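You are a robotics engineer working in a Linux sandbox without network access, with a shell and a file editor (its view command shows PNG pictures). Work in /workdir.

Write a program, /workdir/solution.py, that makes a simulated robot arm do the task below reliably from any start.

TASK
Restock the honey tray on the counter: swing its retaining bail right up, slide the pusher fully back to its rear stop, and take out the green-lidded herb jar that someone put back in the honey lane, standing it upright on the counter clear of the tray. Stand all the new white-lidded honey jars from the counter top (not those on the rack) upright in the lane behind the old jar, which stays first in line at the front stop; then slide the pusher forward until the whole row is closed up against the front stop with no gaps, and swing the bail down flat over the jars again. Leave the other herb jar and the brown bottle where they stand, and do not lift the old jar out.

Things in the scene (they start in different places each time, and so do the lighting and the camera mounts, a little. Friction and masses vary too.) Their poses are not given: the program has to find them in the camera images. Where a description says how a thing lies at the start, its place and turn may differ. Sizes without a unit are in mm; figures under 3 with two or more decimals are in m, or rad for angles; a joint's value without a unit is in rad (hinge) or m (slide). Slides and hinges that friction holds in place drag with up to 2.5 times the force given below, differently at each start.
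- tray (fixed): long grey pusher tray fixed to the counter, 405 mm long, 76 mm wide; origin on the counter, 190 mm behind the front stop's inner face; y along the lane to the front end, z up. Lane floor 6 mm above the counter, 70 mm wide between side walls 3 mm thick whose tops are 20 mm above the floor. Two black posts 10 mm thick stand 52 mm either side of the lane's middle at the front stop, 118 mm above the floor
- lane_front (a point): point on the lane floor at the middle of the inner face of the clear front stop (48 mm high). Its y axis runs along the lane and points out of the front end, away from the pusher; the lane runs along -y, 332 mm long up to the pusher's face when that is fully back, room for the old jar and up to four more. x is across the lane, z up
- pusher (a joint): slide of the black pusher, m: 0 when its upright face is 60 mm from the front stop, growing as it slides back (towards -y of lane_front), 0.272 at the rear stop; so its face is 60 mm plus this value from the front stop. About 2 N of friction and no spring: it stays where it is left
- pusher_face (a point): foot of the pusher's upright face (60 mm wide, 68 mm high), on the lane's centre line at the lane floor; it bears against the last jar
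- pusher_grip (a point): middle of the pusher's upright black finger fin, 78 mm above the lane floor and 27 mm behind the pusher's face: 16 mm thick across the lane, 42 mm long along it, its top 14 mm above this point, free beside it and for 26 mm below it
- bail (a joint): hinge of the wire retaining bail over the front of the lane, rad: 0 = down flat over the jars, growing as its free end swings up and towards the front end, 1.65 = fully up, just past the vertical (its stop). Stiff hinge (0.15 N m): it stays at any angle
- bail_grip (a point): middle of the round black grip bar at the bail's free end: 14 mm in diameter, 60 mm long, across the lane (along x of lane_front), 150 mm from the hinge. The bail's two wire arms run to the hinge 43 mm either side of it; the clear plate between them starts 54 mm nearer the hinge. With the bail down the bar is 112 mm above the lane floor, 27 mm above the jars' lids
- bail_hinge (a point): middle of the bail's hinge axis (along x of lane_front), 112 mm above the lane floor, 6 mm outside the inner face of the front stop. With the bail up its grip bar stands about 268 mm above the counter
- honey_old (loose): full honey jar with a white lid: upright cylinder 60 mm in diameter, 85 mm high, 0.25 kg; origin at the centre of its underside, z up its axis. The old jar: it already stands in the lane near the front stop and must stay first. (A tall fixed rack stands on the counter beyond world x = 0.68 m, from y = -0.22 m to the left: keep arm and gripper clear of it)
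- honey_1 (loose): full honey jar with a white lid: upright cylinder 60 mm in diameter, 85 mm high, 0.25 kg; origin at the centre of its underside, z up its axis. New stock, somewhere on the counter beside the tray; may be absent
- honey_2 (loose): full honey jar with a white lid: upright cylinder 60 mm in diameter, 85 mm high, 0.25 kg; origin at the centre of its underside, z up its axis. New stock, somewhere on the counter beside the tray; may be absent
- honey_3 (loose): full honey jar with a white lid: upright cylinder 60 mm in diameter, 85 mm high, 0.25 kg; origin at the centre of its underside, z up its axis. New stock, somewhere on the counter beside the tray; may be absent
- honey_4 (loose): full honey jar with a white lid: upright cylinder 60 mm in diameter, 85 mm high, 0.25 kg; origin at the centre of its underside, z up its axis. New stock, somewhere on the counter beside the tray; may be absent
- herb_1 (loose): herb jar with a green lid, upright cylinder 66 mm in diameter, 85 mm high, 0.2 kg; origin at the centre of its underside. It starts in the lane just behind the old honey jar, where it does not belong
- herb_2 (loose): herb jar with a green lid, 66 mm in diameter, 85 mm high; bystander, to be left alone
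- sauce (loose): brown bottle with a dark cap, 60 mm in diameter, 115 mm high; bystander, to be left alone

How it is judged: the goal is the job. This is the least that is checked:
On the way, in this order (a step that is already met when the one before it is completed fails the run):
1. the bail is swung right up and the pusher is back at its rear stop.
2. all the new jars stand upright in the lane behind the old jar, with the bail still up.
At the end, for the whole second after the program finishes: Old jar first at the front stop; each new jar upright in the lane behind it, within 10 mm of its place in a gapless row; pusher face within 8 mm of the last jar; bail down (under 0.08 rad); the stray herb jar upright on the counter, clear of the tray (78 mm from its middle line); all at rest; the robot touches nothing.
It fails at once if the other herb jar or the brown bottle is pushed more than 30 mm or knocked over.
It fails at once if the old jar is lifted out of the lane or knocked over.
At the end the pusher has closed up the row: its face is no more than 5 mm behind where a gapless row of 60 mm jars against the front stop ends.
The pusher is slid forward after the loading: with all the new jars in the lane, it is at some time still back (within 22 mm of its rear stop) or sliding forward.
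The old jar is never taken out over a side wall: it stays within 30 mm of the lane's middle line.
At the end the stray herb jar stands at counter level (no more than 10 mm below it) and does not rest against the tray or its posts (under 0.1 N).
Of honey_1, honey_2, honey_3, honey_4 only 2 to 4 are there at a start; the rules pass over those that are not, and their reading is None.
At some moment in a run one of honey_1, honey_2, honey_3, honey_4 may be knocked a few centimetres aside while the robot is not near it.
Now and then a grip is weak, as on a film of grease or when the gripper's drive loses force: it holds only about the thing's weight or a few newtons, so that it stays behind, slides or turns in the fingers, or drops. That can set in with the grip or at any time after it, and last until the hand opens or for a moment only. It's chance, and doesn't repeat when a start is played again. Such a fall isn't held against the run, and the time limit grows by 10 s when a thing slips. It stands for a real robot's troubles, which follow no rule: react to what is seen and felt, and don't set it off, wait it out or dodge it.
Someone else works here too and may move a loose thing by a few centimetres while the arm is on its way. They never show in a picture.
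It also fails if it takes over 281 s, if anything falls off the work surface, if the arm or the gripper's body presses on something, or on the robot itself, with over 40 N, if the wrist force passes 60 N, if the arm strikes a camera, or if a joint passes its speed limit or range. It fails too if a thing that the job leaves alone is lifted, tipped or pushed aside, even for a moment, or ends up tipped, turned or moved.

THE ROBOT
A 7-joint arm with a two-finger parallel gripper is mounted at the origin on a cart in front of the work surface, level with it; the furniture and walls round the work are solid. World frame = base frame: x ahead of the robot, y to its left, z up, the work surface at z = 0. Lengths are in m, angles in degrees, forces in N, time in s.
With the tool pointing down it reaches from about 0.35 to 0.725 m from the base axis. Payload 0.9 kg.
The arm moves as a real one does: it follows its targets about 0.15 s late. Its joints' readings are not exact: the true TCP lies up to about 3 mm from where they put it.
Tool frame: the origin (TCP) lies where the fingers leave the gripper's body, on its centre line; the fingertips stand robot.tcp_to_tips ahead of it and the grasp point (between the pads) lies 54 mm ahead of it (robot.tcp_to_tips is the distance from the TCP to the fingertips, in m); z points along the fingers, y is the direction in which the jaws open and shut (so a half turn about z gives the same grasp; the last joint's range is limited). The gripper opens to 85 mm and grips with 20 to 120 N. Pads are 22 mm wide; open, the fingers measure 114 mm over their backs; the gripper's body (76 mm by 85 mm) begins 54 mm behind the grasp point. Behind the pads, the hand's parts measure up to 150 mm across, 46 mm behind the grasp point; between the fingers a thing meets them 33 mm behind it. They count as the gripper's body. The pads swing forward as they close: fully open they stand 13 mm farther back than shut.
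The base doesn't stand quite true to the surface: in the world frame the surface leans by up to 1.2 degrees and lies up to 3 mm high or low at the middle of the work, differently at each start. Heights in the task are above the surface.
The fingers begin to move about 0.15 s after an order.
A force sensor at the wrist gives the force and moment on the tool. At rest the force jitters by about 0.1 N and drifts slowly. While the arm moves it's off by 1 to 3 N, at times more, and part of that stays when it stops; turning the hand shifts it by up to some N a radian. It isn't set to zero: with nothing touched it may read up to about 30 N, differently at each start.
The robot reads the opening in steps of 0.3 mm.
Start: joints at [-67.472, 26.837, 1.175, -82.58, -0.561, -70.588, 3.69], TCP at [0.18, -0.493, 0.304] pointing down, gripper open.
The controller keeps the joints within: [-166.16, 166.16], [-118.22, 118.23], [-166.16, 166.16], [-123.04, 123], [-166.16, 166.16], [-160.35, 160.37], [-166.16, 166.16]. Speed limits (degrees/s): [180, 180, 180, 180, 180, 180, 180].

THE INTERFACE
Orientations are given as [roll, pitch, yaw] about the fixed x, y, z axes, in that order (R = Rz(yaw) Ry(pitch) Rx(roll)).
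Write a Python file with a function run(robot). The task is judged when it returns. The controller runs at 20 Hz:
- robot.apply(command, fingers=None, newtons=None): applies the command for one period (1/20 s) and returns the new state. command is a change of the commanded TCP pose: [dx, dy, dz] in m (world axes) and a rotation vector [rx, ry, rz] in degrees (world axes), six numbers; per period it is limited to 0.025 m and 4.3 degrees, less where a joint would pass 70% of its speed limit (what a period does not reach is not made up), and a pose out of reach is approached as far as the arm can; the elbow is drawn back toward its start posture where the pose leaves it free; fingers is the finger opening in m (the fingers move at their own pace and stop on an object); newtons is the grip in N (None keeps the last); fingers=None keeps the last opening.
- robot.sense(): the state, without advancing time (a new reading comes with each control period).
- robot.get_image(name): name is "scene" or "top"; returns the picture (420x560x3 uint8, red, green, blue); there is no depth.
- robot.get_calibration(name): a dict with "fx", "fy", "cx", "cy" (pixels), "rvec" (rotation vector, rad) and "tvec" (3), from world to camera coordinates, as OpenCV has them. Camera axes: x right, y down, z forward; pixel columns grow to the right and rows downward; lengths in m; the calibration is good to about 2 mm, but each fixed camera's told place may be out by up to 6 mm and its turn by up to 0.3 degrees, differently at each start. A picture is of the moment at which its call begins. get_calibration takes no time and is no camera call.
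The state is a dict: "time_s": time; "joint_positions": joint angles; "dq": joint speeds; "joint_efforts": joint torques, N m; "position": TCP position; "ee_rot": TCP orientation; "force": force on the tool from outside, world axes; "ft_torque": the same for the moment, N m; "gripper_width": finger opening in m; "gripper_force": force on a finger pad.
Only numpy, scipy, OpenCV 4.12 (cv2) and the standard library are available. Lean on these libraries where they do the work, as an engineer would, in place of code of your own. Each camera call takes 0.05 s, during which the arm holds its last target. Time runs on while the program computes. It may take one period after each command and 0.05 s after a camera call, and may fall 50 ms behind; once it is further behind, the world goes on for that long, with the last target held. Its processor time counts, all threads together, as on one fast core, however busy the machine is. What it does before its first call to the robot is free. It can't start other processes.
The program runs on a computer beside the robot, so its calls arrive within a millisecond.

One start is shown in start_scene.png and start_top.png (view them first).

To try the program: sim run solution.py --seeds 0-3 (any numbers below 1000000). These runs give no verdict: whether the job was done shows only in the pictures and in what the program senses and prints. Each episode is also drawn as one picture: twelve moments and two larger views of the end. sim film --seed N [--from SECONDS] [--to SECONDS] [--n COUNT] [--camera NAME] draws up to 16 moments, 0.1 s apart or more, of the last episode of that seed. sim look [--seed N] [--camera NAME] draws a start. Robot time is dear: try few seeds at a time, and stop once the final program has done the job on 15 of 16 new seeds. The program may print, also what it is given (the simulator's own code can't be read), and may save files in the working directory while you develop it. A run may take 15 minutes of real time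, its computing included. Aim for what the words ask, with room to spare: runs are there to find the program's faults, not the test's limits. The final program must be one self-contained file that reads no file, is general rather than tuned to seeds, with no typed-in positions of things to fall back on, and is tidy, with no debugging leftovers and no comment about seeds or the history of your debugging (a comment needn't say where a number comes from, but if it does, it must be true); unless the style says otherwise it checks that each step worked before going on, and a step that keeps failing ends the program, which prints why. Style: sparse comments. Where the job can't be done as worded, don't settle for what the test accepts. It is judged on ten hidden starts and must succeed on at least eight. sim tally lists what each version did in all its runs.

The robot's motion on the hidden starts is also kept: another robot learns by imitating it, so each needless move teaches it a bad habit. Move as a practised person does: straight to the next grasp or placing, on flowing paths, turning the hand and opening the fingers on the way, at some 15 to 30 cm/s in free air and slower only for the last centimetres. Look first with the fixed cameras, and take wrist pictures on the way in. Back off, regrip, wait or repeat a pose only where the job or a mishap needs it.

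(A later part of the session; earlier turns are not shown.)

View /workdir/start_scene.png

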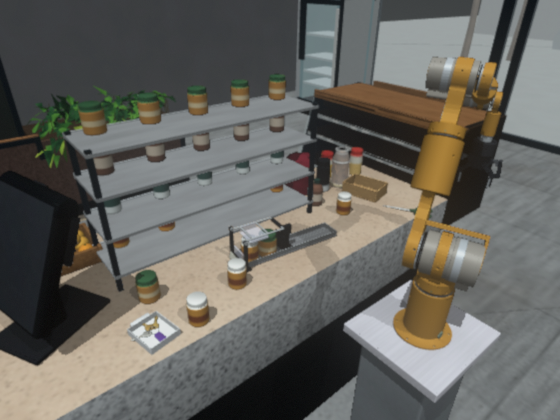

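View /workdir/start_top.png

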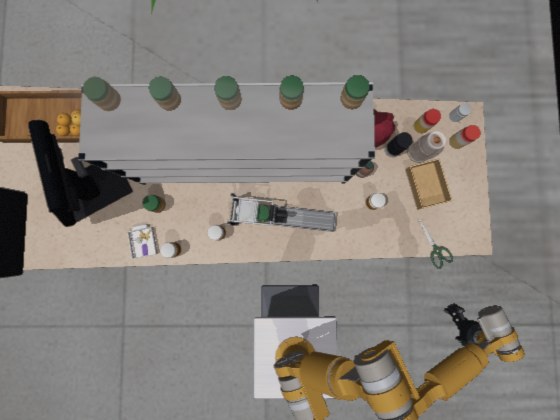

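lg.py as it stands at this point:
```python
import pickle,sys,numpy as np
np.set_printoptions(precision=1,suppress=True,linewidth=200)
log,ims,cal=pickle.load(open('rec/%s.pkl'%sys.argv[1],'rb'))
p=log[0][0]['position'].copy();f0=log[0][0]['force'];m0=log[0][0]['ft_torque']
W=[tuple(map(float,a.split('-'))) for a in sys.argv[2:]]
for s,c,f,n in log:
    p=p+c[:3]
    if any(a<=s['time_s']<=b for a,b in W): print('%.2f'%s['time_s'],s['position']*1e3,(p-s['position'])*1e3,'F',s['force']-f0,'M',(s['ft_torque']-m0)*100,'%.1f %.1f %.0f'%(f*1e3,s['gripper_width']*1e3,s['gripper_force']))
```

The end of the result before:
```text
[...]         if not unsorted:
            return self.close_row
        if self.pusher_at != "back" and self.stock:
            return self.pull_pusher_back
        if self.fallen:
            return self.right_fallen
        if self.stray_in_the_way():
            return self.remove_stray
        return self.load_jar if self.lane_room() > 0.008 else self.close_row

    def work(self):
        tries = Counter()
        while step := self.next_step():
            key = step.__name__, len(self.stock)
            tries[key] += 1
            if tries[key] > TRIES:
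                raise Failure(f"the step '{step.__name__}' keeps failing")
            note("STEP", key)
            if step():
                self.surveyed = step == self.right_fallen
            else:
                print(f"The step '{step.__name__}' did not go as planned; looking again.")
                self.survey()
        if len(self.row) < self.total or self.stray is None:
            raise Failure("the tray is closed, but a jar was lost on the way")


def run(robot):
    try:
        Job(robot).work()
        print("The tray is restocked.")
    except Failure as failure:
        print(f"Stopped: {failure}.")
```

```bash
cd /workdir; sim run dev.py --seeds 112 2>&1 | tail -70
```

```text
seed 112: ran (63.4 s, 0.35 s of it while the program computed)
  peaks (forces smoothed over 0.04 s; joint_speed as a share of its limit): {'wrist_N': 29.06, 'joint_speed': 0.58}; upsets: ['honey_1 knocked at 53.8 s']
  printed:
    0.05 STEP ('raise_bail', 3)
    0.05 route 0 0.0355 0.6872
    6.95 bail True 1.6534 [ 0.7913 -9.0154  7.3603] 0.0131 [-0.0013 -0.0071  0.    ]
    The bail met its stop at 1.65 rad.
    7.20 STEP ('pull_pusher_back', 3)
    7.20 route 3 0.0301 0.4732
    13.20 pusher True 0.3336 [ 0.5858 17.5311  5.337 ] 0.0155 [-0.0027 -0.0068  0.    ]
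    13.25 row 0.0372 [0.0354 0.7027]
    13.25 lane [0.0354] Jar(kind='herb', xy=array([0.4858, 0.1091]), base=0.006, heading=0.0, missing=False)
    13.50 STEP ('remove_stray', 3)
    13.50 grasp [ 0.4858  0.1091  0.073  79.3456  0.    ] 0.085 0.0
    13.50 route 0 0.08 0.2532
    16.40 picked 0.0655 [ 0.4639  1.0313 13.019 ] True
    16.40 route 0 0.047 0.2788
    19.70 carry True [ 0.0012 -0.0006  0.0032] [-3.8063  0.6487 17.0668] 0.0652
    19.90 STEP ('load_jar', 3)
    19.90 grasp [ 0.5967 -0.2968  0.067  79.3456 10.    ] 0.085 0.08
    19.90 route 12 0.0274 0.421
    23.10 row 0.0354 [0.0354 0.6982]
    23.45 picked 0.0593 [-0.8025  0.5508  9.4716] True
    23.45 route 12 0.0321 0.4272
    24.95 row 0.0354 [0.0353 0.7012]
    25.35 row 0.0353 [0.0354 0.6993]
    27.60 carry True [ 0.0002 -0.0001 -0.0043] [-7.9891 -0.6645 32.8899] 0.0593
    27.80 STEP ('load_jar', 2)
    27.80 grasp [ 0.5142  0.4167  0.067  79.3456  0.    ] 0.085 0.0
    27.80 route 36 0.0341 0.4496
    31.20 row 0.1066 [0.1057 0.9033]
    31.55 picked 0.0593 [ 0.2709 -0.1286 10.5062] True
    31.55 route 42 0.0245 0.6323
    33.10 row 0.1057 [0.1054 0.9218]
    35.50 carry True [ 0.0002 -0.0002  0.0037] [-6.1471  2.3686 31.6668] 0.0593
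    35.70 STEP ('load_jar', 1)
    35.70 grasp [  0.497    0.2993   0.067  -60.6544  10.    ] 0.085 0.4755
    35.70 route 39 0.0206 0.8809
    39.95 row 0.1768 [0.174  0.8872]
    40.30 picked 0.0593 [ 0.3313  0.0828 -0.0228] True
    40.30 route 51 0.0189 0.9801
    42.10 row 0.174 [0.1741 0.8927]
    42.50 row 0.1741 [0.1739 0.9056]
    45.15 carry True [-0.001   0.0071  0.001 ] [-6.3488  2.293  31.6367] 0.0593
    45.35 STEP ('close_row', 0)
    45.35 route 0 0.1529 0.1267
    49.75 pusher True 0.2328 [ -0.0085 -25.8552  -2.5747] 0.0159 [-0.0045 -0.0065  0.    ]
    The row closed up 233 mm behind the front stop.
    50.00 STEP ('lower_bail', 0)
    50.00 route 6 0.0263 0.5598
    53.15 sound [0.8891 0.7421 0.848 ] 0.2381 Jar(kind='herb', xy=array([0.5984, 0.0259]), base=0.0, heading=0.0, missing=False)
    56.45 bail False -0.0696 [-0.5358 -6.1573  7.6433] 0.0135 [-0.0045 -0.0065  0.    ]
    The step 'lower_bail' did not go as planned; looking again.
    56.70 route 0 0.0289 0.2213
    58.25 survey bail 0.0167
    58.25 STEP ('lower_bail', 0)
    58.25 route 0 0.0386 0.2118
    61.15 bail True -0.0022 [-4.6119  5.3915 20.773 ] 0.0131 [-0.0045 -0.0065  0.    ]
    The bail met its stop at -0.00 rad.
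    The tray is restocked.
    rec/89950.pkl 35 pictures
seed 112 drawn, picture: /workdir/pics/film_58_112.png
1 run
```

```bash
cd /workdir; cat lg.py; python3 lg.py 89950 46.5-50 | cut -c1-170; echo; python3 lg.py 89950 52.8-56.7 | cut -c1-170
```

```bash
cd /workdir; cat src/c_motion.py; sed -n 1,200p src/a_head.py
```

```text
import pickle,sys,numpy as np
np.set_printoptions(precision=1,suppress=True,linewidth=200)
log,ims,cal=pickle.load(open('rec/%s.pkl'%sys.argv[1],'rb'))
p=log[0][0]['position'].copy();f0=log[0][0]['force'];m0=log[0][0]['ft_torque']
W=[tuple(map(float,a.split('-'))) for a in sys.argv[2:]]
for s,c,f,n in log:
    p=p+c[:3]
    if any(a<=s['time_s']<=b for a,b in W): print('%.2f'%s['time_s'],s['position']*1e3,(p-s['position'])*1e3,'F',s['force']-f0,'M',(s['ft_torque']-m0)*100,'%.1f %.1f %.0f'%(f*1e3,s['gripper_width']*1e3,s['gripper_force']))
46.50 [ 438.3 -136.6  182. ] [ -0.8  -8.5 -13.3] F [-0.1 -0.7  0.3] M [40.7 38.2 55. ] 46.0 45.9 0
46.55 [ 437.8 -137.5  177.1] [ -0.3  -7.7 -10.6] F [-0.6 -0.6 -0.8] M [43.2 40.9 54.3] 46.0 45.9 0
46.60 [ 437.1 -137.7  173. ] [ 0.4 -7.4 -8.5] F [-0.3 -0.1 -0.9] M [44.2 42.  54.9] 46.0 45.9 0
46.65 [ 436.7 -137.9  169.8] [ 0.8 -7.2 -7.4] F [-0.3 -0.6 -0.7] M [44.  41.3 53.5] 46.0 45.9 0
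46.70 [ 436.6 -138.1  167.3] [ 1. -7. -7.] F [-0.6 -0.5 -0.6] M [43.7 39.7 54.8] 46.0 45.9 0
46.75 [ 436.5 -138.3  165.2] [ 1.  -6.8 -6.9] F [ 0.2  0.  -0.2] M [43.1 42.  55. ] 46.0 45.9 0
46.80 [ 436.4 -138.5  163.1] [ 1.1 -6.6 -6.9] F [-0.6 -0.3  0.2] M [41.6 40.6 54.4] 46.0 45.9 0
46.85 [ 436.4 -138.7  161. ] [ 1.1 -6.5 -6.9] F [-0.8 -0.5  0.1] M [42.6 40.3 54.5] 46.0 45.9 0
46.90 [ 436.3 -138.8  158.9] [ 1.2 -6.3 -6.9] F [-0.7 -0.3 -0.2] M [44.1 40.2 54.8] 46.0 45.9 0
46.95 [ 436.2 -138.9  156.8] [ 1.3 -6.2 -6.9] F [-0.3 -0.3 -0.5] M [42.6 40.  53.9] 46.0 45.9 0
47.00 [ 436.2 -139.   154.7] [ 1.4 -6.1 -6.8] F [-0.9  0.1 -0.3] M [44.  40.5 52.7] 46.0 45.9 0
47.05 [ 436.1 -139.1  152.5] [ 1.4 -6.  -6.8] F [-0.2 -0.6 -0.3] M [42.9 40.2 54.5] 46.0 45.9 0
47.10 [ 436.1 -139.1  150.4] [ 1.4 -6.1 -6.8] F [ 0.1  0.  -0. ] M [43.8 40.2 55.5] 46.0 45.9 0
47.15 [ 436.  -139.   148.3] [ 1.5 -6.1 -6.2] F [-0.5 -0.1  0.2] M [44.  40.1 53.9] 46.0 45.9 0
47.20 [ 436.  -139.   146.2] [ 1.5 -6.2 -5.2] F [-0.3 -0.6 -0.1] M [44.4 41.6 53.4] 46.0 45.9 0
47.25 [ 436.  -138.9  144.4] [ 1.6 -6.2 -3.4] F [-0.1 -0.7  0. ] M [44.3 39.9 54.7] 42.0 45.9 0
47.30 [ 435.9 -138.9  142.9] [ 1.6 -6.3 -1.9] F [-0.1 -0.4 -0.1] M [43.1 41.7 53.5] 38.0 45.9 0
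47.35 [ 435.8 -138.9  142.1] [ 1.7 -6.3 -1.1] F [-0.  -0.6 -0.2] M [42.9 40.1 53.9] 34.0 45.9 0
47.40 [ 435.8 -138.9  141.8] [ 1.7 -6.2 -0.8] F [-0.5 -0.4 -0.4] M [43.6 40.1 53.4] 30.0 42.4 0
47.45 [ 435.9 -139.   141.7] [ 1.6 -6.1 -0.7] F [-0.4 -0.3 -0.1] M [43.4 40.  53.7] 26.0 38.3 0
47.50 [ 435.9 -139.1  141.7] [ 1.6 -6.  -0.7] F [-0.4 -0.4 -0.2] M [43.4 40.8 54.2] 22.0 34.2 0
47.55 [ 435.9 -139.2  141.7] [ 1.6 -6.  -0.7] F [-0.5 -0.4 -0.5] M [42.7 40.2 53.6] 18.0 30.4 0
47.60 [ 435.8 -139.2  141.7] [ 1.7 -5.9 -0.7] F [-0.4 -0.3 -0.3] M [43.5 40.6 54.5] 14.0 26.2 0
47.65 [ 435.8 -139.3  141.7] [ 1.7 -5.9 -0.7] F [-0.4 -0.2 -0. ] M [42.5 41.  54.4] 10.0 22.4 0
47.70 [ 435.8 -139.3  141.7] [ 1.7 -5.8 -0.7] F [-0.4 -0.6  0. ] M [43.9 40.2 54.3] 6.0 18.3 0
47.75 [ 436.2 -139.5  141.8] [ 1.3 -5.7 -0.8] F [-0.4  1.   6.9] M [79.3 51.5 96.2] 2.0 15.9 29
47.80 [ 436.2 -139.5  141.8] [ 1.3 -5.7 -0.8] F [-0.5  0.9  6.3] M [67.1 36.7 96.8] 0.0 15.9 29
47.85 [ 436.2 -139.5  141.8] [-0.3 -4.1 -0.4] F [-0.5  0.7  6.8] M [70.2 37.4 99.3] 0.0 15.9 29
47.90 [ 436.2 -139.5  141.8] [ 0.2 -1.4 -0. ] F [0.1 0.3 6.1] M [ 65.8  28.3 100.1] 0.0 15.9 29
47.95 [ 436.2 -139.3  141.8] [1.2 3.3 0.4] F [ 1.4 -3.8  5.2] M [-10.7   6.6  95.6] 0.0 15.9 28
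48.00 [ 436.3 -138.5  141.8] [2.3 9.3 0.7] F [ 2.2 -4.3  6.6] M [-14.9  -5.4 102.9] 0.0 15.9 30
48.05 [ 436.8 -135.8  141.8] [ 3.4 14.8  1.1] F [ 3.  -4.8  3.9] M [-20.9 -21.5 104.9] 0.0 15.9 30
48.10 [ 437.8 -131.   141.8] [ 4.1 18.3  1.4] F [ 3.9 -5.4  0.6] M [-25.8 -39.5 105.1] 0.0 15.9 30
48.15 [ 439.  -124.4  141.8] [ 4.5 20.   1.5] F [ 5.1 -5.7 -2.8] M [-28.7 -58.2 100.5] 0.0 15.9 29
48.20 [ 440.6 -116.9  141.8] [ 4.7 20.7  1.6] F [ 5.8 -5.7 -5.5] M [-33.  -71.3 100.5] 0.0 15.9 28
48.25 [ 442.2 -108.7  141.8] [ 4.8 20.7  1.6] F [ 6.2 -5.  -7.2] M [-35.3 -77.2  98.2] 0.0 15.9 28
48.30 [ 443.9 -100.5  141.7] [ 4.6 19.   1.6] F [ 6.2 -4.6 -7.8] M [-36.  -80.8  96.5] 0.0 15.9 28
48.35 [445.5 -92.4 141.7] [ 4.1 15.4  1.6] F [ 5.9 -3.5 -9.4] M [-35.7 -79.4  94.6] 0.0 15.9 27
48.40 [446.9 -85.1 141.6] [ 3.3 10.5  1.5] F [  7.5  -3.5 -12.5] M [-37.8 -99.5  91.2] 0.0 15.9 26
48.45 [448.1 -78.9 141.6] [2.7 5.8 1.2] F [  9.   -4.4 -15.1] M [ -36.9 -112.8   89.2] 0.0 15.9 26
48.50 [449.  -74.5 141.6] [2.4 2.6 0.8] F [  9.5  -5.2 -17.2] M [ -38.6 -126.9   87.7] 0.0 15.9 25
48.55 [449.5 -71.6 141.6] [2.5 1.  0.3] F [  9.7  -6.3 -18.5] M [ -62.8 -129.5   87.7] 0.0 15.9 26
48.60 [449.9 -69.7 141.6] [ 2.8  0.3 -0.3] F [  9.2  -5.5 -16. ] M [ -55.  -128.2   89.5] 0.0 15.9 26
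48.65 [450.2 -68.3 141.5] [ 3.1  0.1 -0.7] F [ 7.3 -5.9 -8.5] M [-53.1 -95.6  93.4] 0.0 15.9 28
48.70 [450.5 -67.1 141.4] [ 3.4  0.3 -0.7] F [ 3.1 -5.4 -0.8] M [-38.9 -30.9  97.4] 0.0 15.9 29
48.75 [450.8 -66.  141.4] [ 3.4  0.5 -0.6] F [ 1.2 -5.   3.4] M [-28.7   9.6  99.8] 0.0 15.9 30
48.80 [451.  -65.  141.4] [ 3.4  0.7 -0.3] F [-0.  -5.5  4.6] M [-37.1  24.9 100.2] 0.0 15.9 30
48.85 [451.3 -63.8 141.4] [ 3.4  0.9 -0. ] F [-0.3 -5.7  4.3] M [-36.3  28.4 101.5] 0.0 15.9 30
48.90 [451.5 -62.6 141.4] [3.4 1.  0.3] F [ 0.2 -5.6  2.7] M [-36.9  21.9 102.7] 0.0 15.9 30
48.95 [451.8 -61.2 141.4] [3.4 0.9 0.5] F [ 0.7 -5.1  0.5] M [-36.7  11.4 101.4] 0.0 15.9 30
49.00 [452.1 -59.8 141.4] [3.4 0.9 0.6] F [ 1.7 -5.8 -2. ] M [-41.6  -1.4 101.8] 0.0 15.9 30
49.05 [452.3 -58.5 141.4] [3.4 0.8 0.6] F [ 2.3 -5.8 -3.8] M [-43.4 -10.3 100.4] 0.0 15.9 29
49.10 [452.6 -57.1 141.4] [3.4 0.8 0.6] F [ 2.9 -5.2 -4.4] M [-45.5 -16.6  98.7] 0.0 15.9 29
49.15 [452.9 -55.7 141.4] [3.5 0.7 0.6] F [ 2.6 -5.5 -5.4] M [-46.7 -17.6  98.8] 0.0 15.9 29
49.20 [453.1 -54.4 141.4] [3.5 0.7 0.6] F [ 2.4 -5.7 -5.5] M [-49.6 -17.3  98.8] 0.0 15.9 29
49.25 [453.4 -53.2 141.4] [3.5 0.8 0.6] F [ 2.8 -6.5 -6. ] M [-55.3 -16.5  99.4] 0.0 15.9 29
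49.30 [453.6 -52.  141.4] [3.6 0.9 0.6] F [ 2.5 -6.1 -5.7] M [-56.4 -16.3 101.8] 0.0 15.9 29
49.35 [453.9 -50.8 141.4] [3.7 1.  0.6] F [ 2.2 -6.4 -5.3] M [-53.9 -15.1 100.4] 0.0 15.9 29
49.40 [454.2 -49.5 141.4] [3.7 1.  0.6] F [ 1.9 -6.2 -5.5] M [-55.2 -14.  100.4] 0.0 15.9 29
49.45 [454.3 -48.7 141.4] [3.9 1.6 0.6] F [  1.6 -15.2  -6.1] M [-213.9   -2.6  100.9] 0.0 15.9 30
49.50 [454.3 -48.7 141.4] [4.2 2.8 0.6] F [  1.6 -15.1  -6.4] M [-202.    -0.6  108. ] 0.0 15.9 31
49.55 [454.3 -48.5 141.4] [4.5 3.9 0.6] F [  1.5 -17.8  -7.4] M [-249.3    0.5  110. ] 0.0 15.9 31
49.60 [454.4 -48.3 141.4] [4.8 5.1 0.5] F [  1.  -20.7  -7.4] M [-295.2    5.5  114. ] 0.0 15.9 32
49.65 [454.4 -48.1 141.4] [5.1 6.1 0.5] F [  0.8 -22.2  -7.6] M [-322.1   10.9  116.1] 0.0 15.9 32
49.70 [454.6 -47.3 141.4] [5.3 6.6 0.4] F [ -0.1 -23.9  -6.5] M [-355.2   26.3  115.8] 0.0 15.9 33
49.75 [454.7 -46.9 141.4] [5.6 7.5 0.4] F [ -0.2 -25.9  -6.7] M [-380.2   27.4  117.8] 0.0 15.9 33
49.80 [454.8 -46.3 141.4] [ 0.1 -1.2  0. ] F [ -0.5 -28.9  -6.1] M [-435.    43.6  119.2] 0.0 15.9 33
49.85 [454.8 -46.4 141.4] [ 0.1 -1.1 -0. ] F [  0.1 -24.5  -8.4] M [-349.    21.1  119.5] 40.0 15.9 33
49.90 [454.8 -46.6 141.3] [ 0.2 -0.9  0.1] F [  1.2 -15.9   0.7] M [-195.     3.2  113.5] 40.0 15.9 32
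49.95 [454.7 -46.7 141.3] [ 0.2 -0.8  0.1] F [  1.5 -13.2   3.1] M [-153.1    1.6  112.5] 40.0 15.9 32
50.00 [453.9 -45.2 140.7] [ 1.  -2.4  0.7] F [-0.  -1.1 -0. ] M [41.4 37.6 54.4] 40.0 21.7 0

52.80 [502.8 233.3 340.2] [ 2.5 -7.7 -7.6] F [-0.  -0.1 -0.6] M [30.4 -3.5 45.9] 42.0 42.1 0
52.85 [503.  233.  337.9] [ 2.3 -7.5 -7.3] F [ 0.3 -0.4 -0.3] M [30.2 -1.5 45.6] 42.0 42.1 0
52.90 [503.2 232.8 335.6] [ 2.1 -7.2 -7.2] F [-0.1 -0.2 -0.5] M [29.9 -3.7 45.2] 42.0 42.1 0
52.95 [503.4 232.6 333.4] [ 2. -7. -7.] F [-0.1 -0.4 -0.3] M [29.3 -1.8 44.9] 42.0 42.1 0
53.00 [503.5 232.4 331.2] [ 1.9 -6.8 -6.9] F [-0.1  0.3 -0.2] M [29.4 -1.8 44.2] 42.0 42.1 0
53.05 [503.6 232.2 329. ] [ 1.8 -6.7 -6.8] F [-0.3 -0.4 -0.4] M [30.5 -2.9 47.2] 42.0 42.1 0
53.10 [503.7 232.2 326.9] [ 1.7 -6.6 -6.3] F [-0.3  0.5 -0.3] M [29.1 -2.2 44.7] 42.0 42.1 0
53.15 [503.7 232.1 324.8] [ 1.7 -6.5 -5.2] F [-0.8  0.2  0.1] M [30.8 -2.7 45.1] 42.0 42.1 0
53.30 [503.7 232.  320.7] [ 1.7 -6.4 -1.2] F [-0.   0.1 -0.2] M [30.4 -2.5 44.6] 38.0 42.1 0
53.35 [503.7 231.9 320.4] [ 1.6 -6.3 -0.8] F [-0.1  0.1 -0.1] M [30.5 -2.5 43.8] 34.0 42.1 0
53.40 [503.9 231.9 320.1] [ 1.5 -6.3 -0.6] F [-0.2  0.  -0.2] M [28.6 -3.  44.7] 30.0 42.1 0
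53.45 [503.9 231.9 319.9] [ 1.5 -6.3 -0.3] F [-0.2  0.1 -0.2] M [29.4 -2.4 45.2] 26.0 38.3 0
53.50 [503.9 232.  319.5] [ 1.4 -6.4  0. ] F [-0.3  0.4 -0.1] M [31.1 -2.6 42.7] 22.0 34.2 0
53.55 [503.9 232.  319.2] [ 1.4 -6.5  0.3] F [-0.2  0.2 -0.1] M [29.9 -3.1 44.4] 18.0 30.4 0
53.60 [504.  232.1 318.9] [ 1.4 -6.5  0.7] F [-0.3  0.3 -0.5] M [30.5 -3.1 44.1] 14.0 26.2 0
53.65 [504.1 231.6 318.7] [ 1.3 -6.   0.9] F [-3.2 -4.4  3.1] M [-34.1  62.7  43.1] 10.0 22.4 2
53.70 [503.8 229.9 318.6] [2.5 0.7 1. ] F [-4.5 -4.9  3.8] M [-58.7  74.   45.8] 6.0 18.3 3
53.75 [503.6 228.4 318.7] [2.3 0.3 0.9] F [ -7.5 -10.3   5.5] M [-145.3  126.2   47.7] 2.0 14.5 5
53.80 [503.6 228.4 318.7] [ 2.1 -1.3  0.8] F [ -7.9 -12.7   9.6] M [-199.2  139.3   66.9] 0.0 13.5 25
53.85 [503.6 228.4 318.7] [ 2.  -1.5  0.9] F [ -9.  -13.   11.1] M [-205.8  154.3   66.4] 0.0 13.5 25
53.90 [503.6 228.4 318.7] [ 1.6 -2.6  1.5] F [ -9.2 -12.5   7.5] M [-200.   166.3   65.6] 0.0 13.5 24
53.95 [503.6 228.3 318.7] [ 0.9 -5.1  2. ] F [ -6.5 -10.4   5.6] M [-157.2  111.6   66.5] 0.0 13.5 24
54.00 [503.5 228.2 318.8] [ 0.  -9.7  2.5] F [-3.8 -7.4  2.6] M [-111.1   64.1   67.9] 0.0 13.5 24
54.05 [503.4 227.8 318.8] [ -1.1 -16.    2.6] F [-2.  -1.2  0.1] M [ 2.2 36.  66.6] 0.0 13.5 23
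54.10 [503.1 226.9 318.9] [ -2.4 -23.5   2.1] F [ 0.4  3.  -2.2] M [58.8 -8.8 62. ] 0.0 13.5 22
54.15 [502.3 223.4 319.2] [ -3.2 -28.7   0.9] F [ 2.2  2.9 -3.2] M [ 77.3 -42.1  59.2] 0.0 13.5 22
54.20 [501.1 218.  319.4] [ -3.7 -31.9  -0.9] F [ 3.   3.7 -1.7] M [110.2 -79.9  59.1] 0.0 13.5 22
54.25 [499.8 211.4 319.7] [ -3.9 -33.8  -3.2] F [ 3.6  3.9 -0.1] M [114.  -73.4  61.8] 0.0 13.5 21
54.30 [498.2 203.6 319.5] [ -3.9 -34.4  -5.5] F [2.  3.8 1.8] M [120.9 -47.6  65.7] 0.0 13.5 21
54.35 [496.6 195.2 318.5] [ -3.8 -34.3  -7.3] F [0.8 3.5 0.8] M [120.1 -41.1  66.5] 0.0 13.5 21
54.40 [494.9 186.8 316.7] [ -3.7 -33.8  -8.9] F [0.8 3.1 2.9] M [113.  -25.2  68. ] 0.0 13.5 22
54.45 [493.3 178.3 314.3] [ -3.5 -33.2 -10.4] F [-0.3  3.7  3.5] M [108.9 -15.5  67.4] 0.0 13.5 22
54.50 [491.7 170.  311.5] [ -3.4 -32.5 -11.8] F [-0.8  2.7  3.5] M [102.3  -4.6  66.8] 0.0 13.5 22
54.55 [490.1 161.8 308.1] [ -3.2 -31.7 -13.2] F [-1.   1.9  3.8] M [96.7  4.7 67.7] 0.0 13.5 23
54.60 [488.6 153.9 304.3] [ -3.  -30.8 -14.6] F [-1.6  1.3  4.7] M [89.2 12.5 68.1] 0.0 13.5 23
54.65 [487.1 146.1 300. ] [ -2.8 -29.8 -15.8] F [-2.3  0.6  4.9] M [80.7 17.5 68.6] 0.0 13.5 23
54.70 [485.7 138.6 295.3] [ -2.6 -28.7 -17. ] F [-2.5  0.9  5.4] M [73.6 24.2 67.6] 0.0 13.5 23
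54.75 [484.4 131.4 290.1] [ -2.3 -27.5 -18.1] F [-3.   1.1  5.9] M [67.3 25.4 68.1] 0.0 13.5 24
54.80 [483.1 124.4 284.6] [ -2.1 -26.3 -19.2] F [-3.2  0.3  6.1] M [61.8 27.6 67.6] 0.0 13.5 24
54.85 [481.8 117.9 278.8] [ -1.9 -25.1 -20.4] F [-2.   1.7  4.7] M [71.  21.7 67.5] 0.0 13.5 24
54.90 [480.7 112.1 273.1] [ -1.7 -24.1 -22.1] F [-2.1  1.9  3.8] M [89.7 13.6 68.1] 0.0 13.5 24
54.95 [479.6 106.8 267.3] [ -1.4 -23.1 -24. ] F [-2.   1.9  3.8] M [86.4 15.9 69. ] 0.0 13.5 24
55.00 [478.6 101.5 260.8] [ -1.1 -21.7 -25.5] F [-3.3  1.1  5.1] M [71.3 23.1 67.9] 0.0 13.5 25
55.05 [477.6  96.3 253.7] [ -0.9 -20.  -26.5] F [-3.4 -0.8  5.4] M [50.  29.6 69.1] 0.0 13.5 25
55.10 [476.8  91.5 246.1] [ -0.6 -18.1 -27.2] F [-3.5 -1.6  5.9] M [28.  35.1 69.1] 0.0 13.5 25
55.15 [476.   87.  238.2] [ -0.3 -16.2 -27.8] F [-3.7 -2.8  6.2] M [ 5.8 37.6 67.7] 0.0 13.5 26
55.20 [475.3  83.  230.1] [ -0.  -14.2 -28. ] F [-3.3 -4.5  6. ] M [-15.7  38.6  69.3] 0.0 13.5 26
55.25 [474.7  79.4 221.9] [  0.3 -12.  -26.5] F [-4.  -5.7  6.1] M [-37.8  37.7  68.8] 0.0 13.5 26
55.30 [474.2  76.4 213.7] [  0.6  -9.9 -23.2] F [-3.9 -5.3  4.9] M [-38.   30.3  71.8] 0.0 13.5 26
55.35 [473.8  74.1 206.2] [  0.9  -8.1 -18.6] F [-2.4 -4.5  4.6] M [-22.6  17.5  73.4] 0.0 13.5 27
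55.40 [473.5  72.3 200.1] [  1.1  -6.7 -13.9] F [-1.9 -3.7  4.2] M [ 5.3  7.8 74.7] 0.0 13.5 27
55.45 [473.4  71.2 195.4] [  1.2  -5.8 -10.5] F [-2.5 -3.6  3.7] M [ 6.4  6.5 77. ] 0.0 13.5 27
55.50 [473.3  70.5 191.9] [ 1.2 -5.3 -8.4] F [-2.  -4.2  4.4] M [-16.1   6.2  75.4] 0.0 13.5 28
55.55 [473.3  70.1 189.4] [ 1.2 -5.1 -7.2] F [-2.  -5.6  4.3] M [-43.    6.4  75.7] 0.0 13.5 28
55.60 [473.2  69.7 187.4] [ 1.2 -5.  -6.5] F [-2.  -5.9  4.5] M [-47.6   6.2  75. ] 0.0 13.5 28
55.65 [473.2  69.5 185.8] [ 1.2 -5.  -6.2] F [-2.1 -6.   4.2] M [-49.9   5.2  75.8] 0.0 13.5 28
55.70 [473.2  69.2 184.4] [ 1.2 -5.  -6.1] F [-2.  -6.3  4.1] M [-49.3   4.4  76.1] 0.0 13.5 28
55.75 [473.1  69.  183. ] [ 1.2 -5.  -6.1] F [-2.  -6.2  4.3] M [-51.4   4.   76.5] 0.0 13.5 28
55.80 [473.1  68.8 181.7] [ 1.2 -5.1 -6.1] F [-1.5 -6.3  4.1] M [-50.9   2.9  75.5] 0.0 13.5 28
55.85 [473.1  68.7 180.4] [ 1.1 -5.1 -6.1] F [-2.3 -6.3  3.9] M [-49.3   2.1  75.7] 0.0 13.5 28
55.90 [473.1  68.5 179. ] [ 1.1 -5.1 -6.1] F [-1.5 -5.9  3.8] M [-49.9   0.1  76.9] 0.0 13.5 28
55.95 [473.1  68.3 177.7] [ 1.1 -5.1 -6.1] F [-1.7 -5.8  3.7] M [-50.5  -2.6  77.8] 0.0 13.5 28
56.00 [473.   68.2 176.4] [ 1.1 -5.1 -6.1] F [-1.7 -6.2  3.6] M [-47.5  -3.6  77.9] 0.0 13.5 28
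56.05 [473.   68.  175.1] [ 1.1 -5.1 -6.1] F [-1.1 -6.2  3.7] M [-49.3  -4.5  77.1] 0.0 13.5 28
56.10 [473.   67.9 173.7] [ 1.1 -5.1 -6.1] F [-1.  -6.4  3.6] M [-48.9  -8.3  78.5] 0.0 13.5 28
56.15 [473.   67.8 172.4] [ 1.1 -5.1 -6.1] F [-1.5 -6.6  4.1] M [-49.1  -8.6  79.4] 0.0 13.5 29
56.20 [473.   67.7 171.1] [ 1.  -5.1 -6.1] F [-1.2 -6.4  3.8] M [-49.6 -10.8  78.4] 0.0 13.5 29
56.25 [473.   67.6 169.7] [ 1.  -5.1 -6.1] F [-0.9 -6.9  3.8] M [-49.7 -11.   79. ] 0.0 13.5 29
56.30 [473.   67.5 168.4] [ 1.  -5.1 -6.1] F [-0.9 -6.3  3.8] M [-50.7 -13.4  80. ] 0.0 13.5 29
56.35 [473.   67.4 167.1] [ 1.  -5.1 -5.9] F [-0.9 -6.1  3.8] M [-48.4 -14.5  78.9] 0.0 13.5 29
56.40 [473.   67.4 165.7] [ 1.  -5.1 -5.3] F [-0.8 -6.2  3.3] M [-42.7 -14.1  78. ] 0.0 13.5 29
56.45 [473.   67.3 164.5] [ 1.  -5.2 -4.8] F [-0.7 -6.2  3.5] M [-44.9 -15.7  78.7] 0.0 13.5 29
56.50 [473.   67.3 163.5] [ 0.2 -0.3  1. ] F [-0.6 -6.1  3.3] M [-43.1 -20.8  76.9] 0.0 13.5 29
56.55 [473.   67.3 163.2] [ 0.2 -0.4  1.3] F [ 0.1 -6.9  1.7] M [-56.3 -26.9  77.8] 36.0 13.5 29
56.60 [473.   67.4 163.2] [ 0.2 -0.4  1.3] F [ 0.4 -9.1  0.4] M [-97.  -33.1  79.8] 36.0 13.5 29
56.65 [473.   67.5 163.3] [ 0.2 -0.5  1.2] F [  2.1 -10.3  -0.5] M [-113.   -67.7   81.8] 36.0 13.5 29
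56.70 [472.5  68.6 163.2] [ 0.7 -1.6  1.3] F [-0.2 -0.9  0.3] M [22.5 -5.7 44.8] 36.0 19.3 0
```

```text
# ---------------------------------------------------------------- moving

def timed(points, speeds, entry=0.0):
    """Poses, one per period, along a polyline with a speed limit for each of its segments."""
    along = np.r_[0, np.cumsum(np.linalg.norm(np.diff(points, axis=0) * METRIC, axis=1))]
    if along[-1] < 1e-4:
        return points[-1:]
    u, step = np.linspace(0, along[-1], max(int(along[-1] / 0.0015), 8), retstep=True)
    path = np.stack([np.interp(u, along, column) for column in points.T], 1)
    limit = np.asarray(speeds)[np.clip(np.searchsorted(along, u) - 1, 0, len(speeds) - 1)]
    bend = np.gradient(np.gradient(path[:, :3], step, axis=0), step, axis=0)
    bend = np.linalg.norm(uniform_filter1d(bend, 9, axis=0), axis=1)
    square = np.minimum(limit ** 2, 1.3 * ACCEL / (bend + 1e-6))
    square[0], square[-1] = entry ** 2, 0
    gain = 2 * ACCEL * u
    square = np.minimum.accumulate(square - gain) + gain
    square = np.minimum.accumulate((square + gain)[::-1])[::-1] - gain
    speed = np.sqrt(np.maximum(square, 0))
    time = np.r_[0, np.cumsum(2 * step / (speed[1:] + speed[:-1]))]
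    ticks = np.linspace(0, time[-1], int(np.ceil(time[-1] / DT)) + 1)[1:]
    return np.stack([np.interp(ticks, time, column) for column in path.T], 1)


def rounded(start, stages):
    """The polyline through (pose, speed) stages with its corners rounded, and its speed limits."""
    corners, limits = [start], []
    for pose, speed in stages:
        if np.linalg.norm((pose - corners[-1]) * METRIC) > 5e-4:
            corners.append(pose)
            limits.append(speed)

    def inset(corner, other):
        way = other - corner
        length = np.linalg.norm(way * METRIC)
        return corner + way * min(0.5, (0.035 if abs(way[2]) > 0.95 * length else 0.09) / length)

    points, speeds = [start], []
    u = np.linspace(0, 1, 25)[:, None]
    for k in range(1, len(corners) - 1):
        before, corner, after = corners[k - 1:k + 2]
        points.extend((1 - u) ** 2 * inset(corner, before) + 2 * u * (1 - u) * corner + u ** 2 * inset(corner, after))
        speeds += [limits[k - 1]] * 13 + [limits[k]] * 12
    return np.array(points + corners[-1:]), speeds + (limits[-1:] or [SLOW])


def tool_axes(poses):
    """The tool's x, y and z axes at each of the poses."""
    yaw, tilt = np.radians(poses[..., 3:4]), np.radians(poses[..., 4:5])
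    ahead = np.concatenate([np.cos(yaw), np.sin(yaw), 0 * yaw], -1)
    jaws = np.concatenate([np.sin(yaw), -np.cos(yaw), 0 * yaw], -1)
    return ahead * np.cos(tilt) + UP[:3] * np.sin(tilt), jaws, ahead * np.sin(tilt) - UP[:3] * np.cos(tilt)


class Arm:
    # Per joint: its axis and sense, the link that follows, and that link's radius if it can hide anything.
    JOINTS = (("z", 1, (0, 0.0708, 0), None), ("y", 1, (0, 0, 0), None),
              ("z", 1, (0, 0, 0.4408), 0.085), ("y", -1, (0, -0.0562, 0), None),
              ("z", 1, (0, 0, 0.3432), 0.048), ("y", -1, (0, -0.0438, 0), None),
              ("z", 1, (0, 0, 0.2298), 0.047))

    def __init__(self, robot):
        self.robot = robot
        self.state = robot.sense()
        self.offset = np.zeros(3)
        self.sent = self.state["position"], Rotation.from_euler("xyz", self.state["ee_rot"], degrees=True)
        self.pose = np.r_[self.position, self.state["ee_rot"][2], 0.0]
        self.velocity = np.zeros(5)
        self.opening, self.newtons = OPEN, 20
        self.touched = False
        self.forces = []
        self.step()
        self.tare()

    @property
    def position(self):
        rotation = Rotation.from_euler("xyz", self.state["ee_rot"], degrees=True)
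        return self.state["position"] + rotation.apply([0, 0, TCP_TO_GRASP]) - self.offset

    @property
    def width(self):
        return self.state["gripper_width"]

    @property
    def force(self):
        return self.forces[-1] - self.zero

    def tare(self):
        self.zero = np.mean(self.forces, 0)

    def settle(self):
        for _ in range(5):
            self.step()
        self.tare()

    def resync(self):
        """Pick up the thread again if the controller has not been able to follow every command."""
        rotation = Rotation.from_euler("xyz", self.state["ee_rot"], degrees=True)
        strayed = np.linalg.norm(self.state["position"] - self.sent[0]) > 0.004
        if strayed or (rotation * self.sent[1].inv()).magnitude() > 0.02:
            self.sent = self.state["position"], rotation

    def learn_offset(self, change):
        self.offset = self.offset + change
        self.pose = self.pose - np.r_[change, 0, 0]

    def links(self):
        """Capsules (end, end, radius) round the arm as it stands."""
        turn, point, capsules = Rotation.identity(), SHOULDER_Z * UP[:3], []
        for k, ((axis, sign, link, radius), angle) in enumerate(zip(self.JOINTS, self.state["joint_positions"])):
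            turn = turn * Rotation.from_euler(axis, sign * angle, degrees=True)
            _, side, ahead = turn.as_matrix().T
            if k == 3:
                capsules.append((point - 0.05 * side, point + 0.05 * side, 0.078))
            if k == 5:
                capsules.append((point - 0.04 * side, point + 0.045 * side, 0.045))
            end = point + turn.apply(link)
            if radius:
                capsules.append((point, end, radius))
            point = end
        for out in (-side, side):
            finger = point + out * (self.width / 2 + 0.007)
            capsules.append((finger + out * 0.008, finger + 0.02 * ahead, 0.028))
            capsules.append((finger + 0.02 * ahead, finger + 0.06 * ahead, 0.017))
        return capsules

    def step(self, pose=None):
        pose = self.pose if pose is None else pose
        rotation = Rotation.from_euler("xyz", [180, -pose[4], pose[3]], degrees=True)
        move = pose[:3] + self.offset - rotation.apply([0, 0, TCP_TO_GRASP]) - self.sent[0]
        turn = (rotation * self.sent[1].inv()).as_rotvec(degrees=True)
        share = 1 / max(1, np.linalg.norm(move) / 0.024, np.linalg.norm(turn) / 4.2)
        move, turn = move * share, turn * share
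        self.state = self.robot.apply(np.r_[move, turn], fingers=self.opening, newtons=self.newtons)
        self.sent = self.sent[0] + move, Rotation.from_rotvec(turn, degrees=True) * self.sent[1]
        self.pose = pose
        self.forces = self.forces[-3:] + [self.state["force"]]

    def path(self, stages):
        speed = np.linalg.norm(self.velocity * METRIC)
        if speed > 0.03:
            stages = [(self.pose + self.velocity * speed / ACCEL * 0.7, FAST)] + stages
        return timed(*rounded(self.pose, stages), entry=speed)

    def follow(self, path, until=None, give=None, watch=None):
        """Run along a path; False if `until` or `watch` cuts it short.

        `give` returns a displacement by which the rest of the path yields. `watch` is a pair
        of functions: one names a camera worth a look, the other takes and judges the picture.
        """
        drift, k, next_look = np.zeros(5), 0, 0
        while k < len(path):
            camera = watch and next_look <= k < len(path) - 2 and watch[0]()
            periods = 2 if camera else 1
            if give:
                drift[:3] += give()
            self.step(path[k:k + periods].mean(0) + drift)
            self.velocity = (path[min(k + 1, len(path) - 1)] - path[k]) / DT
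            if (until and until()) or (camera and watch[1](camera)):
                return False
            next_look = k + 8 if camera else next_look
            k += periods
        return True

    def move(self, stages, **checks):
        return self.follow(self.path(stages), **checks)

    def halt(self):
        """Stop where the hand is, taking back the commands that it has not yet followed."""
        self.velocity = np.zeros(5)
        self.step(np.r_[self.position, self.pose[3:]])

    def yielding(self, *axes):
        """A small step along the force felt in the given directions."""
        loads = np.array(axes) @ self.force
        return np.clip((loads - np.clip(loads, -2.5, 2.5)) * 5e-5, -0.0008, 0.0008) @ np.array(axes)

    def grip(self):
        self.opening = 0.0
        for k in range(25):
            before = self.width
            self.step()
            if k >= 3 and before - self.width < 0.001:
                break

    def grip_centred(self, thickness):
        """Close on a fixed part, letting it draw the hand to its middle."""
        axis = tool_axes(self.pose)[1]
        for _ in range(40):
            pose = self.pose
            if abs(self.force @ axis) > 3:
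                pose = pose + np.r_[axis, 0, 0] * ((self.position - pose[:3]) @ axis)
            if abs(self.force @ axis) < 12:
                self.opening = max(self.opening - 0.004, 0)
            before = self.width
            self.step(pose)
            if self.width < thickness + 0.002 and before - self.width < 0.001:
                break
        self.opening = 0.0
        self.pose = self.pose + np.r_[axis, 0, 0] * ((self.position - self.pose[:3]) @ axis)
        return abs(self.width - thickness) < 0.004

    def descend(self, stages, limit=6, until=None, watch=None):
        """Run through stages that end downwards; False if something is met or a check cuts in."""
        floor = stages[-1][0][2] + 0.07

        def blocked():
            load = np.linalg.norm(self.force)
            if self.velocity[2] < 0 and self.position[2] > floor and load < 5:
                self.tare()
            sinking = self.velocity[2] <= 0
            self.touched = sinking and (self.force[2] > limit or load > 18)
            if self.touched:
                self.halt()
            return self.touched or (until is not None and until())

        return self.move(stages, until=blocked, watch=watch)

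    def release(self, opening):
        self.opening, held = opening, self.width
        for _ in range(12):
            self.step()
            if self.width > min(held + 0.005, opening - 0.002):
                break


def clearance(poses, obstacles, rack, opening, load=0.0):
    """Least gap from the hand, its wrist and a held jar to the rack and upright cylinders (x, y, r, top)."""
    _, jaws, ahead = tool_axes(poses)
    point = poses[..., :3]
    wrist = point - WRIST_TO_GRASP * ahead
    forearm = wrist * [1, 1, 0]
    forearm = forearm / np.linalg.norm(forearm, axis=-1, keepdims=True) - 0.4 * UP[:3]
    motor = np.cross(forearm, ahead)
    motor /= np.linalg.norm(motor, axis=-1, keepdims=True)
    balls = [(point - back * ahead, 0.042) for back in (0.085, 0.125, 0.165)]
    balls += [(wrist + side * motor, 0.04) for side in (0.0, 0.045, 0.085)]
    balls += [(wrist + 0.045 * motor - back * forearm, 0.04) for back in (0.07, 0.14)]
    for back, out, radius in ((0.0, 0.004, 0.012), (0.022, 0.008, 0.015), (0.05, 0.014, 0.02)):
        balls += [(point - back * ahead + side * (opening / 2 + out) * jaws, radius) for side in (-1, 1)]
    if load:
        balls += [(point - drop * UP[:3], load) for drop in (0.0, 0.042)]
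    x, y, z = np.moveaxis(np.stack([centre for centre, _ in balls], -1).astype(np.float32), -2, 0)
    dx, dy = rack[0] - x, rack[1] - y
    gap = np.hypot(np.maximum(dx, 0), np.maximum(dy, 0)) + np.minimum(np.maximum(dx, dy), 0)
    for ox, oy, radius, top in np.asarray(obstacles, np.float32):
        side, above = np.sqrt((x - ox) ** 2 + (y - oy) ** 2) - radius, z - top
        outside = np.sqrt(np.maximum(side, 0) ** 2 + np.maximum(above, 0) ** 2)
        gap = np.minimum(gap, outside + np.minimum(np.maximum(side, above), 0))
    return (gap - [radius for _, radius in balls]).min(-1)


def strain(poses):
    """A cost for poses near the end of the arm's reach or of its last joint's range."""
    wrist = poses[..., :3] - WRIST_TO_GRASP * tool_axes(poses)[2]
    reach = np.linalg.norm(wrist - SHOULDER_Z * UP[:3], axis=-1)
    twist = abs(np.degrees(np.arctan2(wrist[..., 1], wrist[..., 0])) - poses[..., 3])
    twist += 0.5 * abs(poses[..., 4])
    return 20 * np.maximum(reach - 0.735, 0) + 40 * np.maximum(0.405 - reach, 0) + 0.1 * np.maximum(twist - 148, 0)


def crowding(gap, wanted):
    return (np.maximum(wanted - gap, 0) / wanted) ** 2


"""Restock the honey tray: bail up, pusher back, stray jar out, new jars in, row closed, bail down.

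Lane coordinates are s (behind the front stop), t (across) and z (above the counter).
A hand pose is [x, y, z, yaw, tilt] of the grasp point; a positive tilt leans the wrist
towards the tool's -x. Positions are kept as the top camera sees them, and the arm adds
an offset to them that it learns by touching the tray.
"""
from collections import Counter
from dataclasses import dataclass

import cv2
import numpy as np
from scipy.ndimage import uniform_filter1d
from scipy.optimize import minimize
from scipy.spatial.transform import Rotation

cv2.setNumThreads(1)

DT = 0.05
TRIES = 5

FLOOR = 0.006
LANE_LENGTH = 0.332
TRAY_END = 0.390
FIN_S, FIN_Z = 0.027, FLOOR + 0.081
HINGE_S, HINGE_Z = -0.006, FLOOR + 0.112
BAIL_ARM, BAIL_UP, BAR_INSET = 0.150, 1.65, 0.003
JAR_HEIGHT, PITCH = 0.085, 0.060
RADIUS = {"honey": 0.030, "herb": 0.033, "sauce": 0.030}
RACK_X, RACK_Y = 0.68, -0.22
WORK_X, WORK_Y = (0.36, 0.72), (-0.56, 0.60)

TCP_TO_GRASP, WRIST_TO_GRASP, SHOULDER_Z = 0.054, 0.284, 0.2548
OPEN = 0.085
GRASP_Z = 0.067
EMPTY_Z, CARRY_Z, OVER_BAIL_Z = 0.140, GRASP_Z + 0.12, 0.315
FAST, SLOW, CREEP = 0.28, 0.042, 0.027
ACCEL = 0.8
METRIC = np.array([1, 1, 1, 0.004, 0.004])
UP = np.array([0, 0, 1.0, 0, 0])


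class Failure(Exception):
    """A step that cannot be completed."""


def ramp(value, zero, one):
    return np.clip((value - zero) / (one - zero), 0, 1)


def grid(*axes):
    return np.stack(np.meshgrid(*axes, indexing="ij"), -1).reshape(-1, len(axes))


def ring(radius, z, count, start=0.0, span=2 * np.pi):
    angle = start + span * (np.arange(count) + 0.5) / count
    return np.c_[radius * np.cos(angle), radius * np.sin(angle), np.full(count, z)]


def wrapped(degrees):
    return (degrees + 180) % 360 - 180


def direction(degrees):
    return np.stack([np.cos(np.radians(degrees)), np.sin(np.radians(degrees))], -1)


def hand_poses(xy, z, yaw, tilt):
    return np.stack(np.broadcast_arrays(xy[..., 0], xy[..., 1], z, yaw, tilt), -1)


def at_height(pose, z):
    return np.r_[pose[:2], z, pose[3:]]


class Lane:
    def __init__(self, x, y, heading):
        self.front = np.array([x, y, 0.0])
        self.yaw = np.degrees(heading)
        self.back = -np.array([np.cos(heading), np.sin(heading), 0])
        self.across = np.array([np.sin(heading), -np.cos(heading), 0])
        self.axes = np.array([self.back, self.across, [0, 0, 1]])

    def point(self, stz):
        return self.front + np.asarray(stz) @ self.axes

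    def local(self, xy):
        return (np.asarray(xy) - self.front[:2]) @ self.axes[:2, :2].T

    def distance(self, xy):
        """How far places are from the stretch of the middle line that the tray covers."""
        s, t = np.moveaxis(self.local(xy), -1, 0)
        return np.hypot(s - np.clip(s, 0.02, TRAY_END - 0.04), t)

    def pose(self, s, z, turn=0.0, tilt=0.0):
        return np.r_[self.point([s, 0, z]), self.yaw + turn, tilt]

    def bar_pose(self, angle):
        return self.pose(HINGE_S + BAIL_ARM * np.cos(angle),
                         HINGE_Z + BAIL_ARM * np.sin(angle) + BAR_INSET, turn=-90)
```

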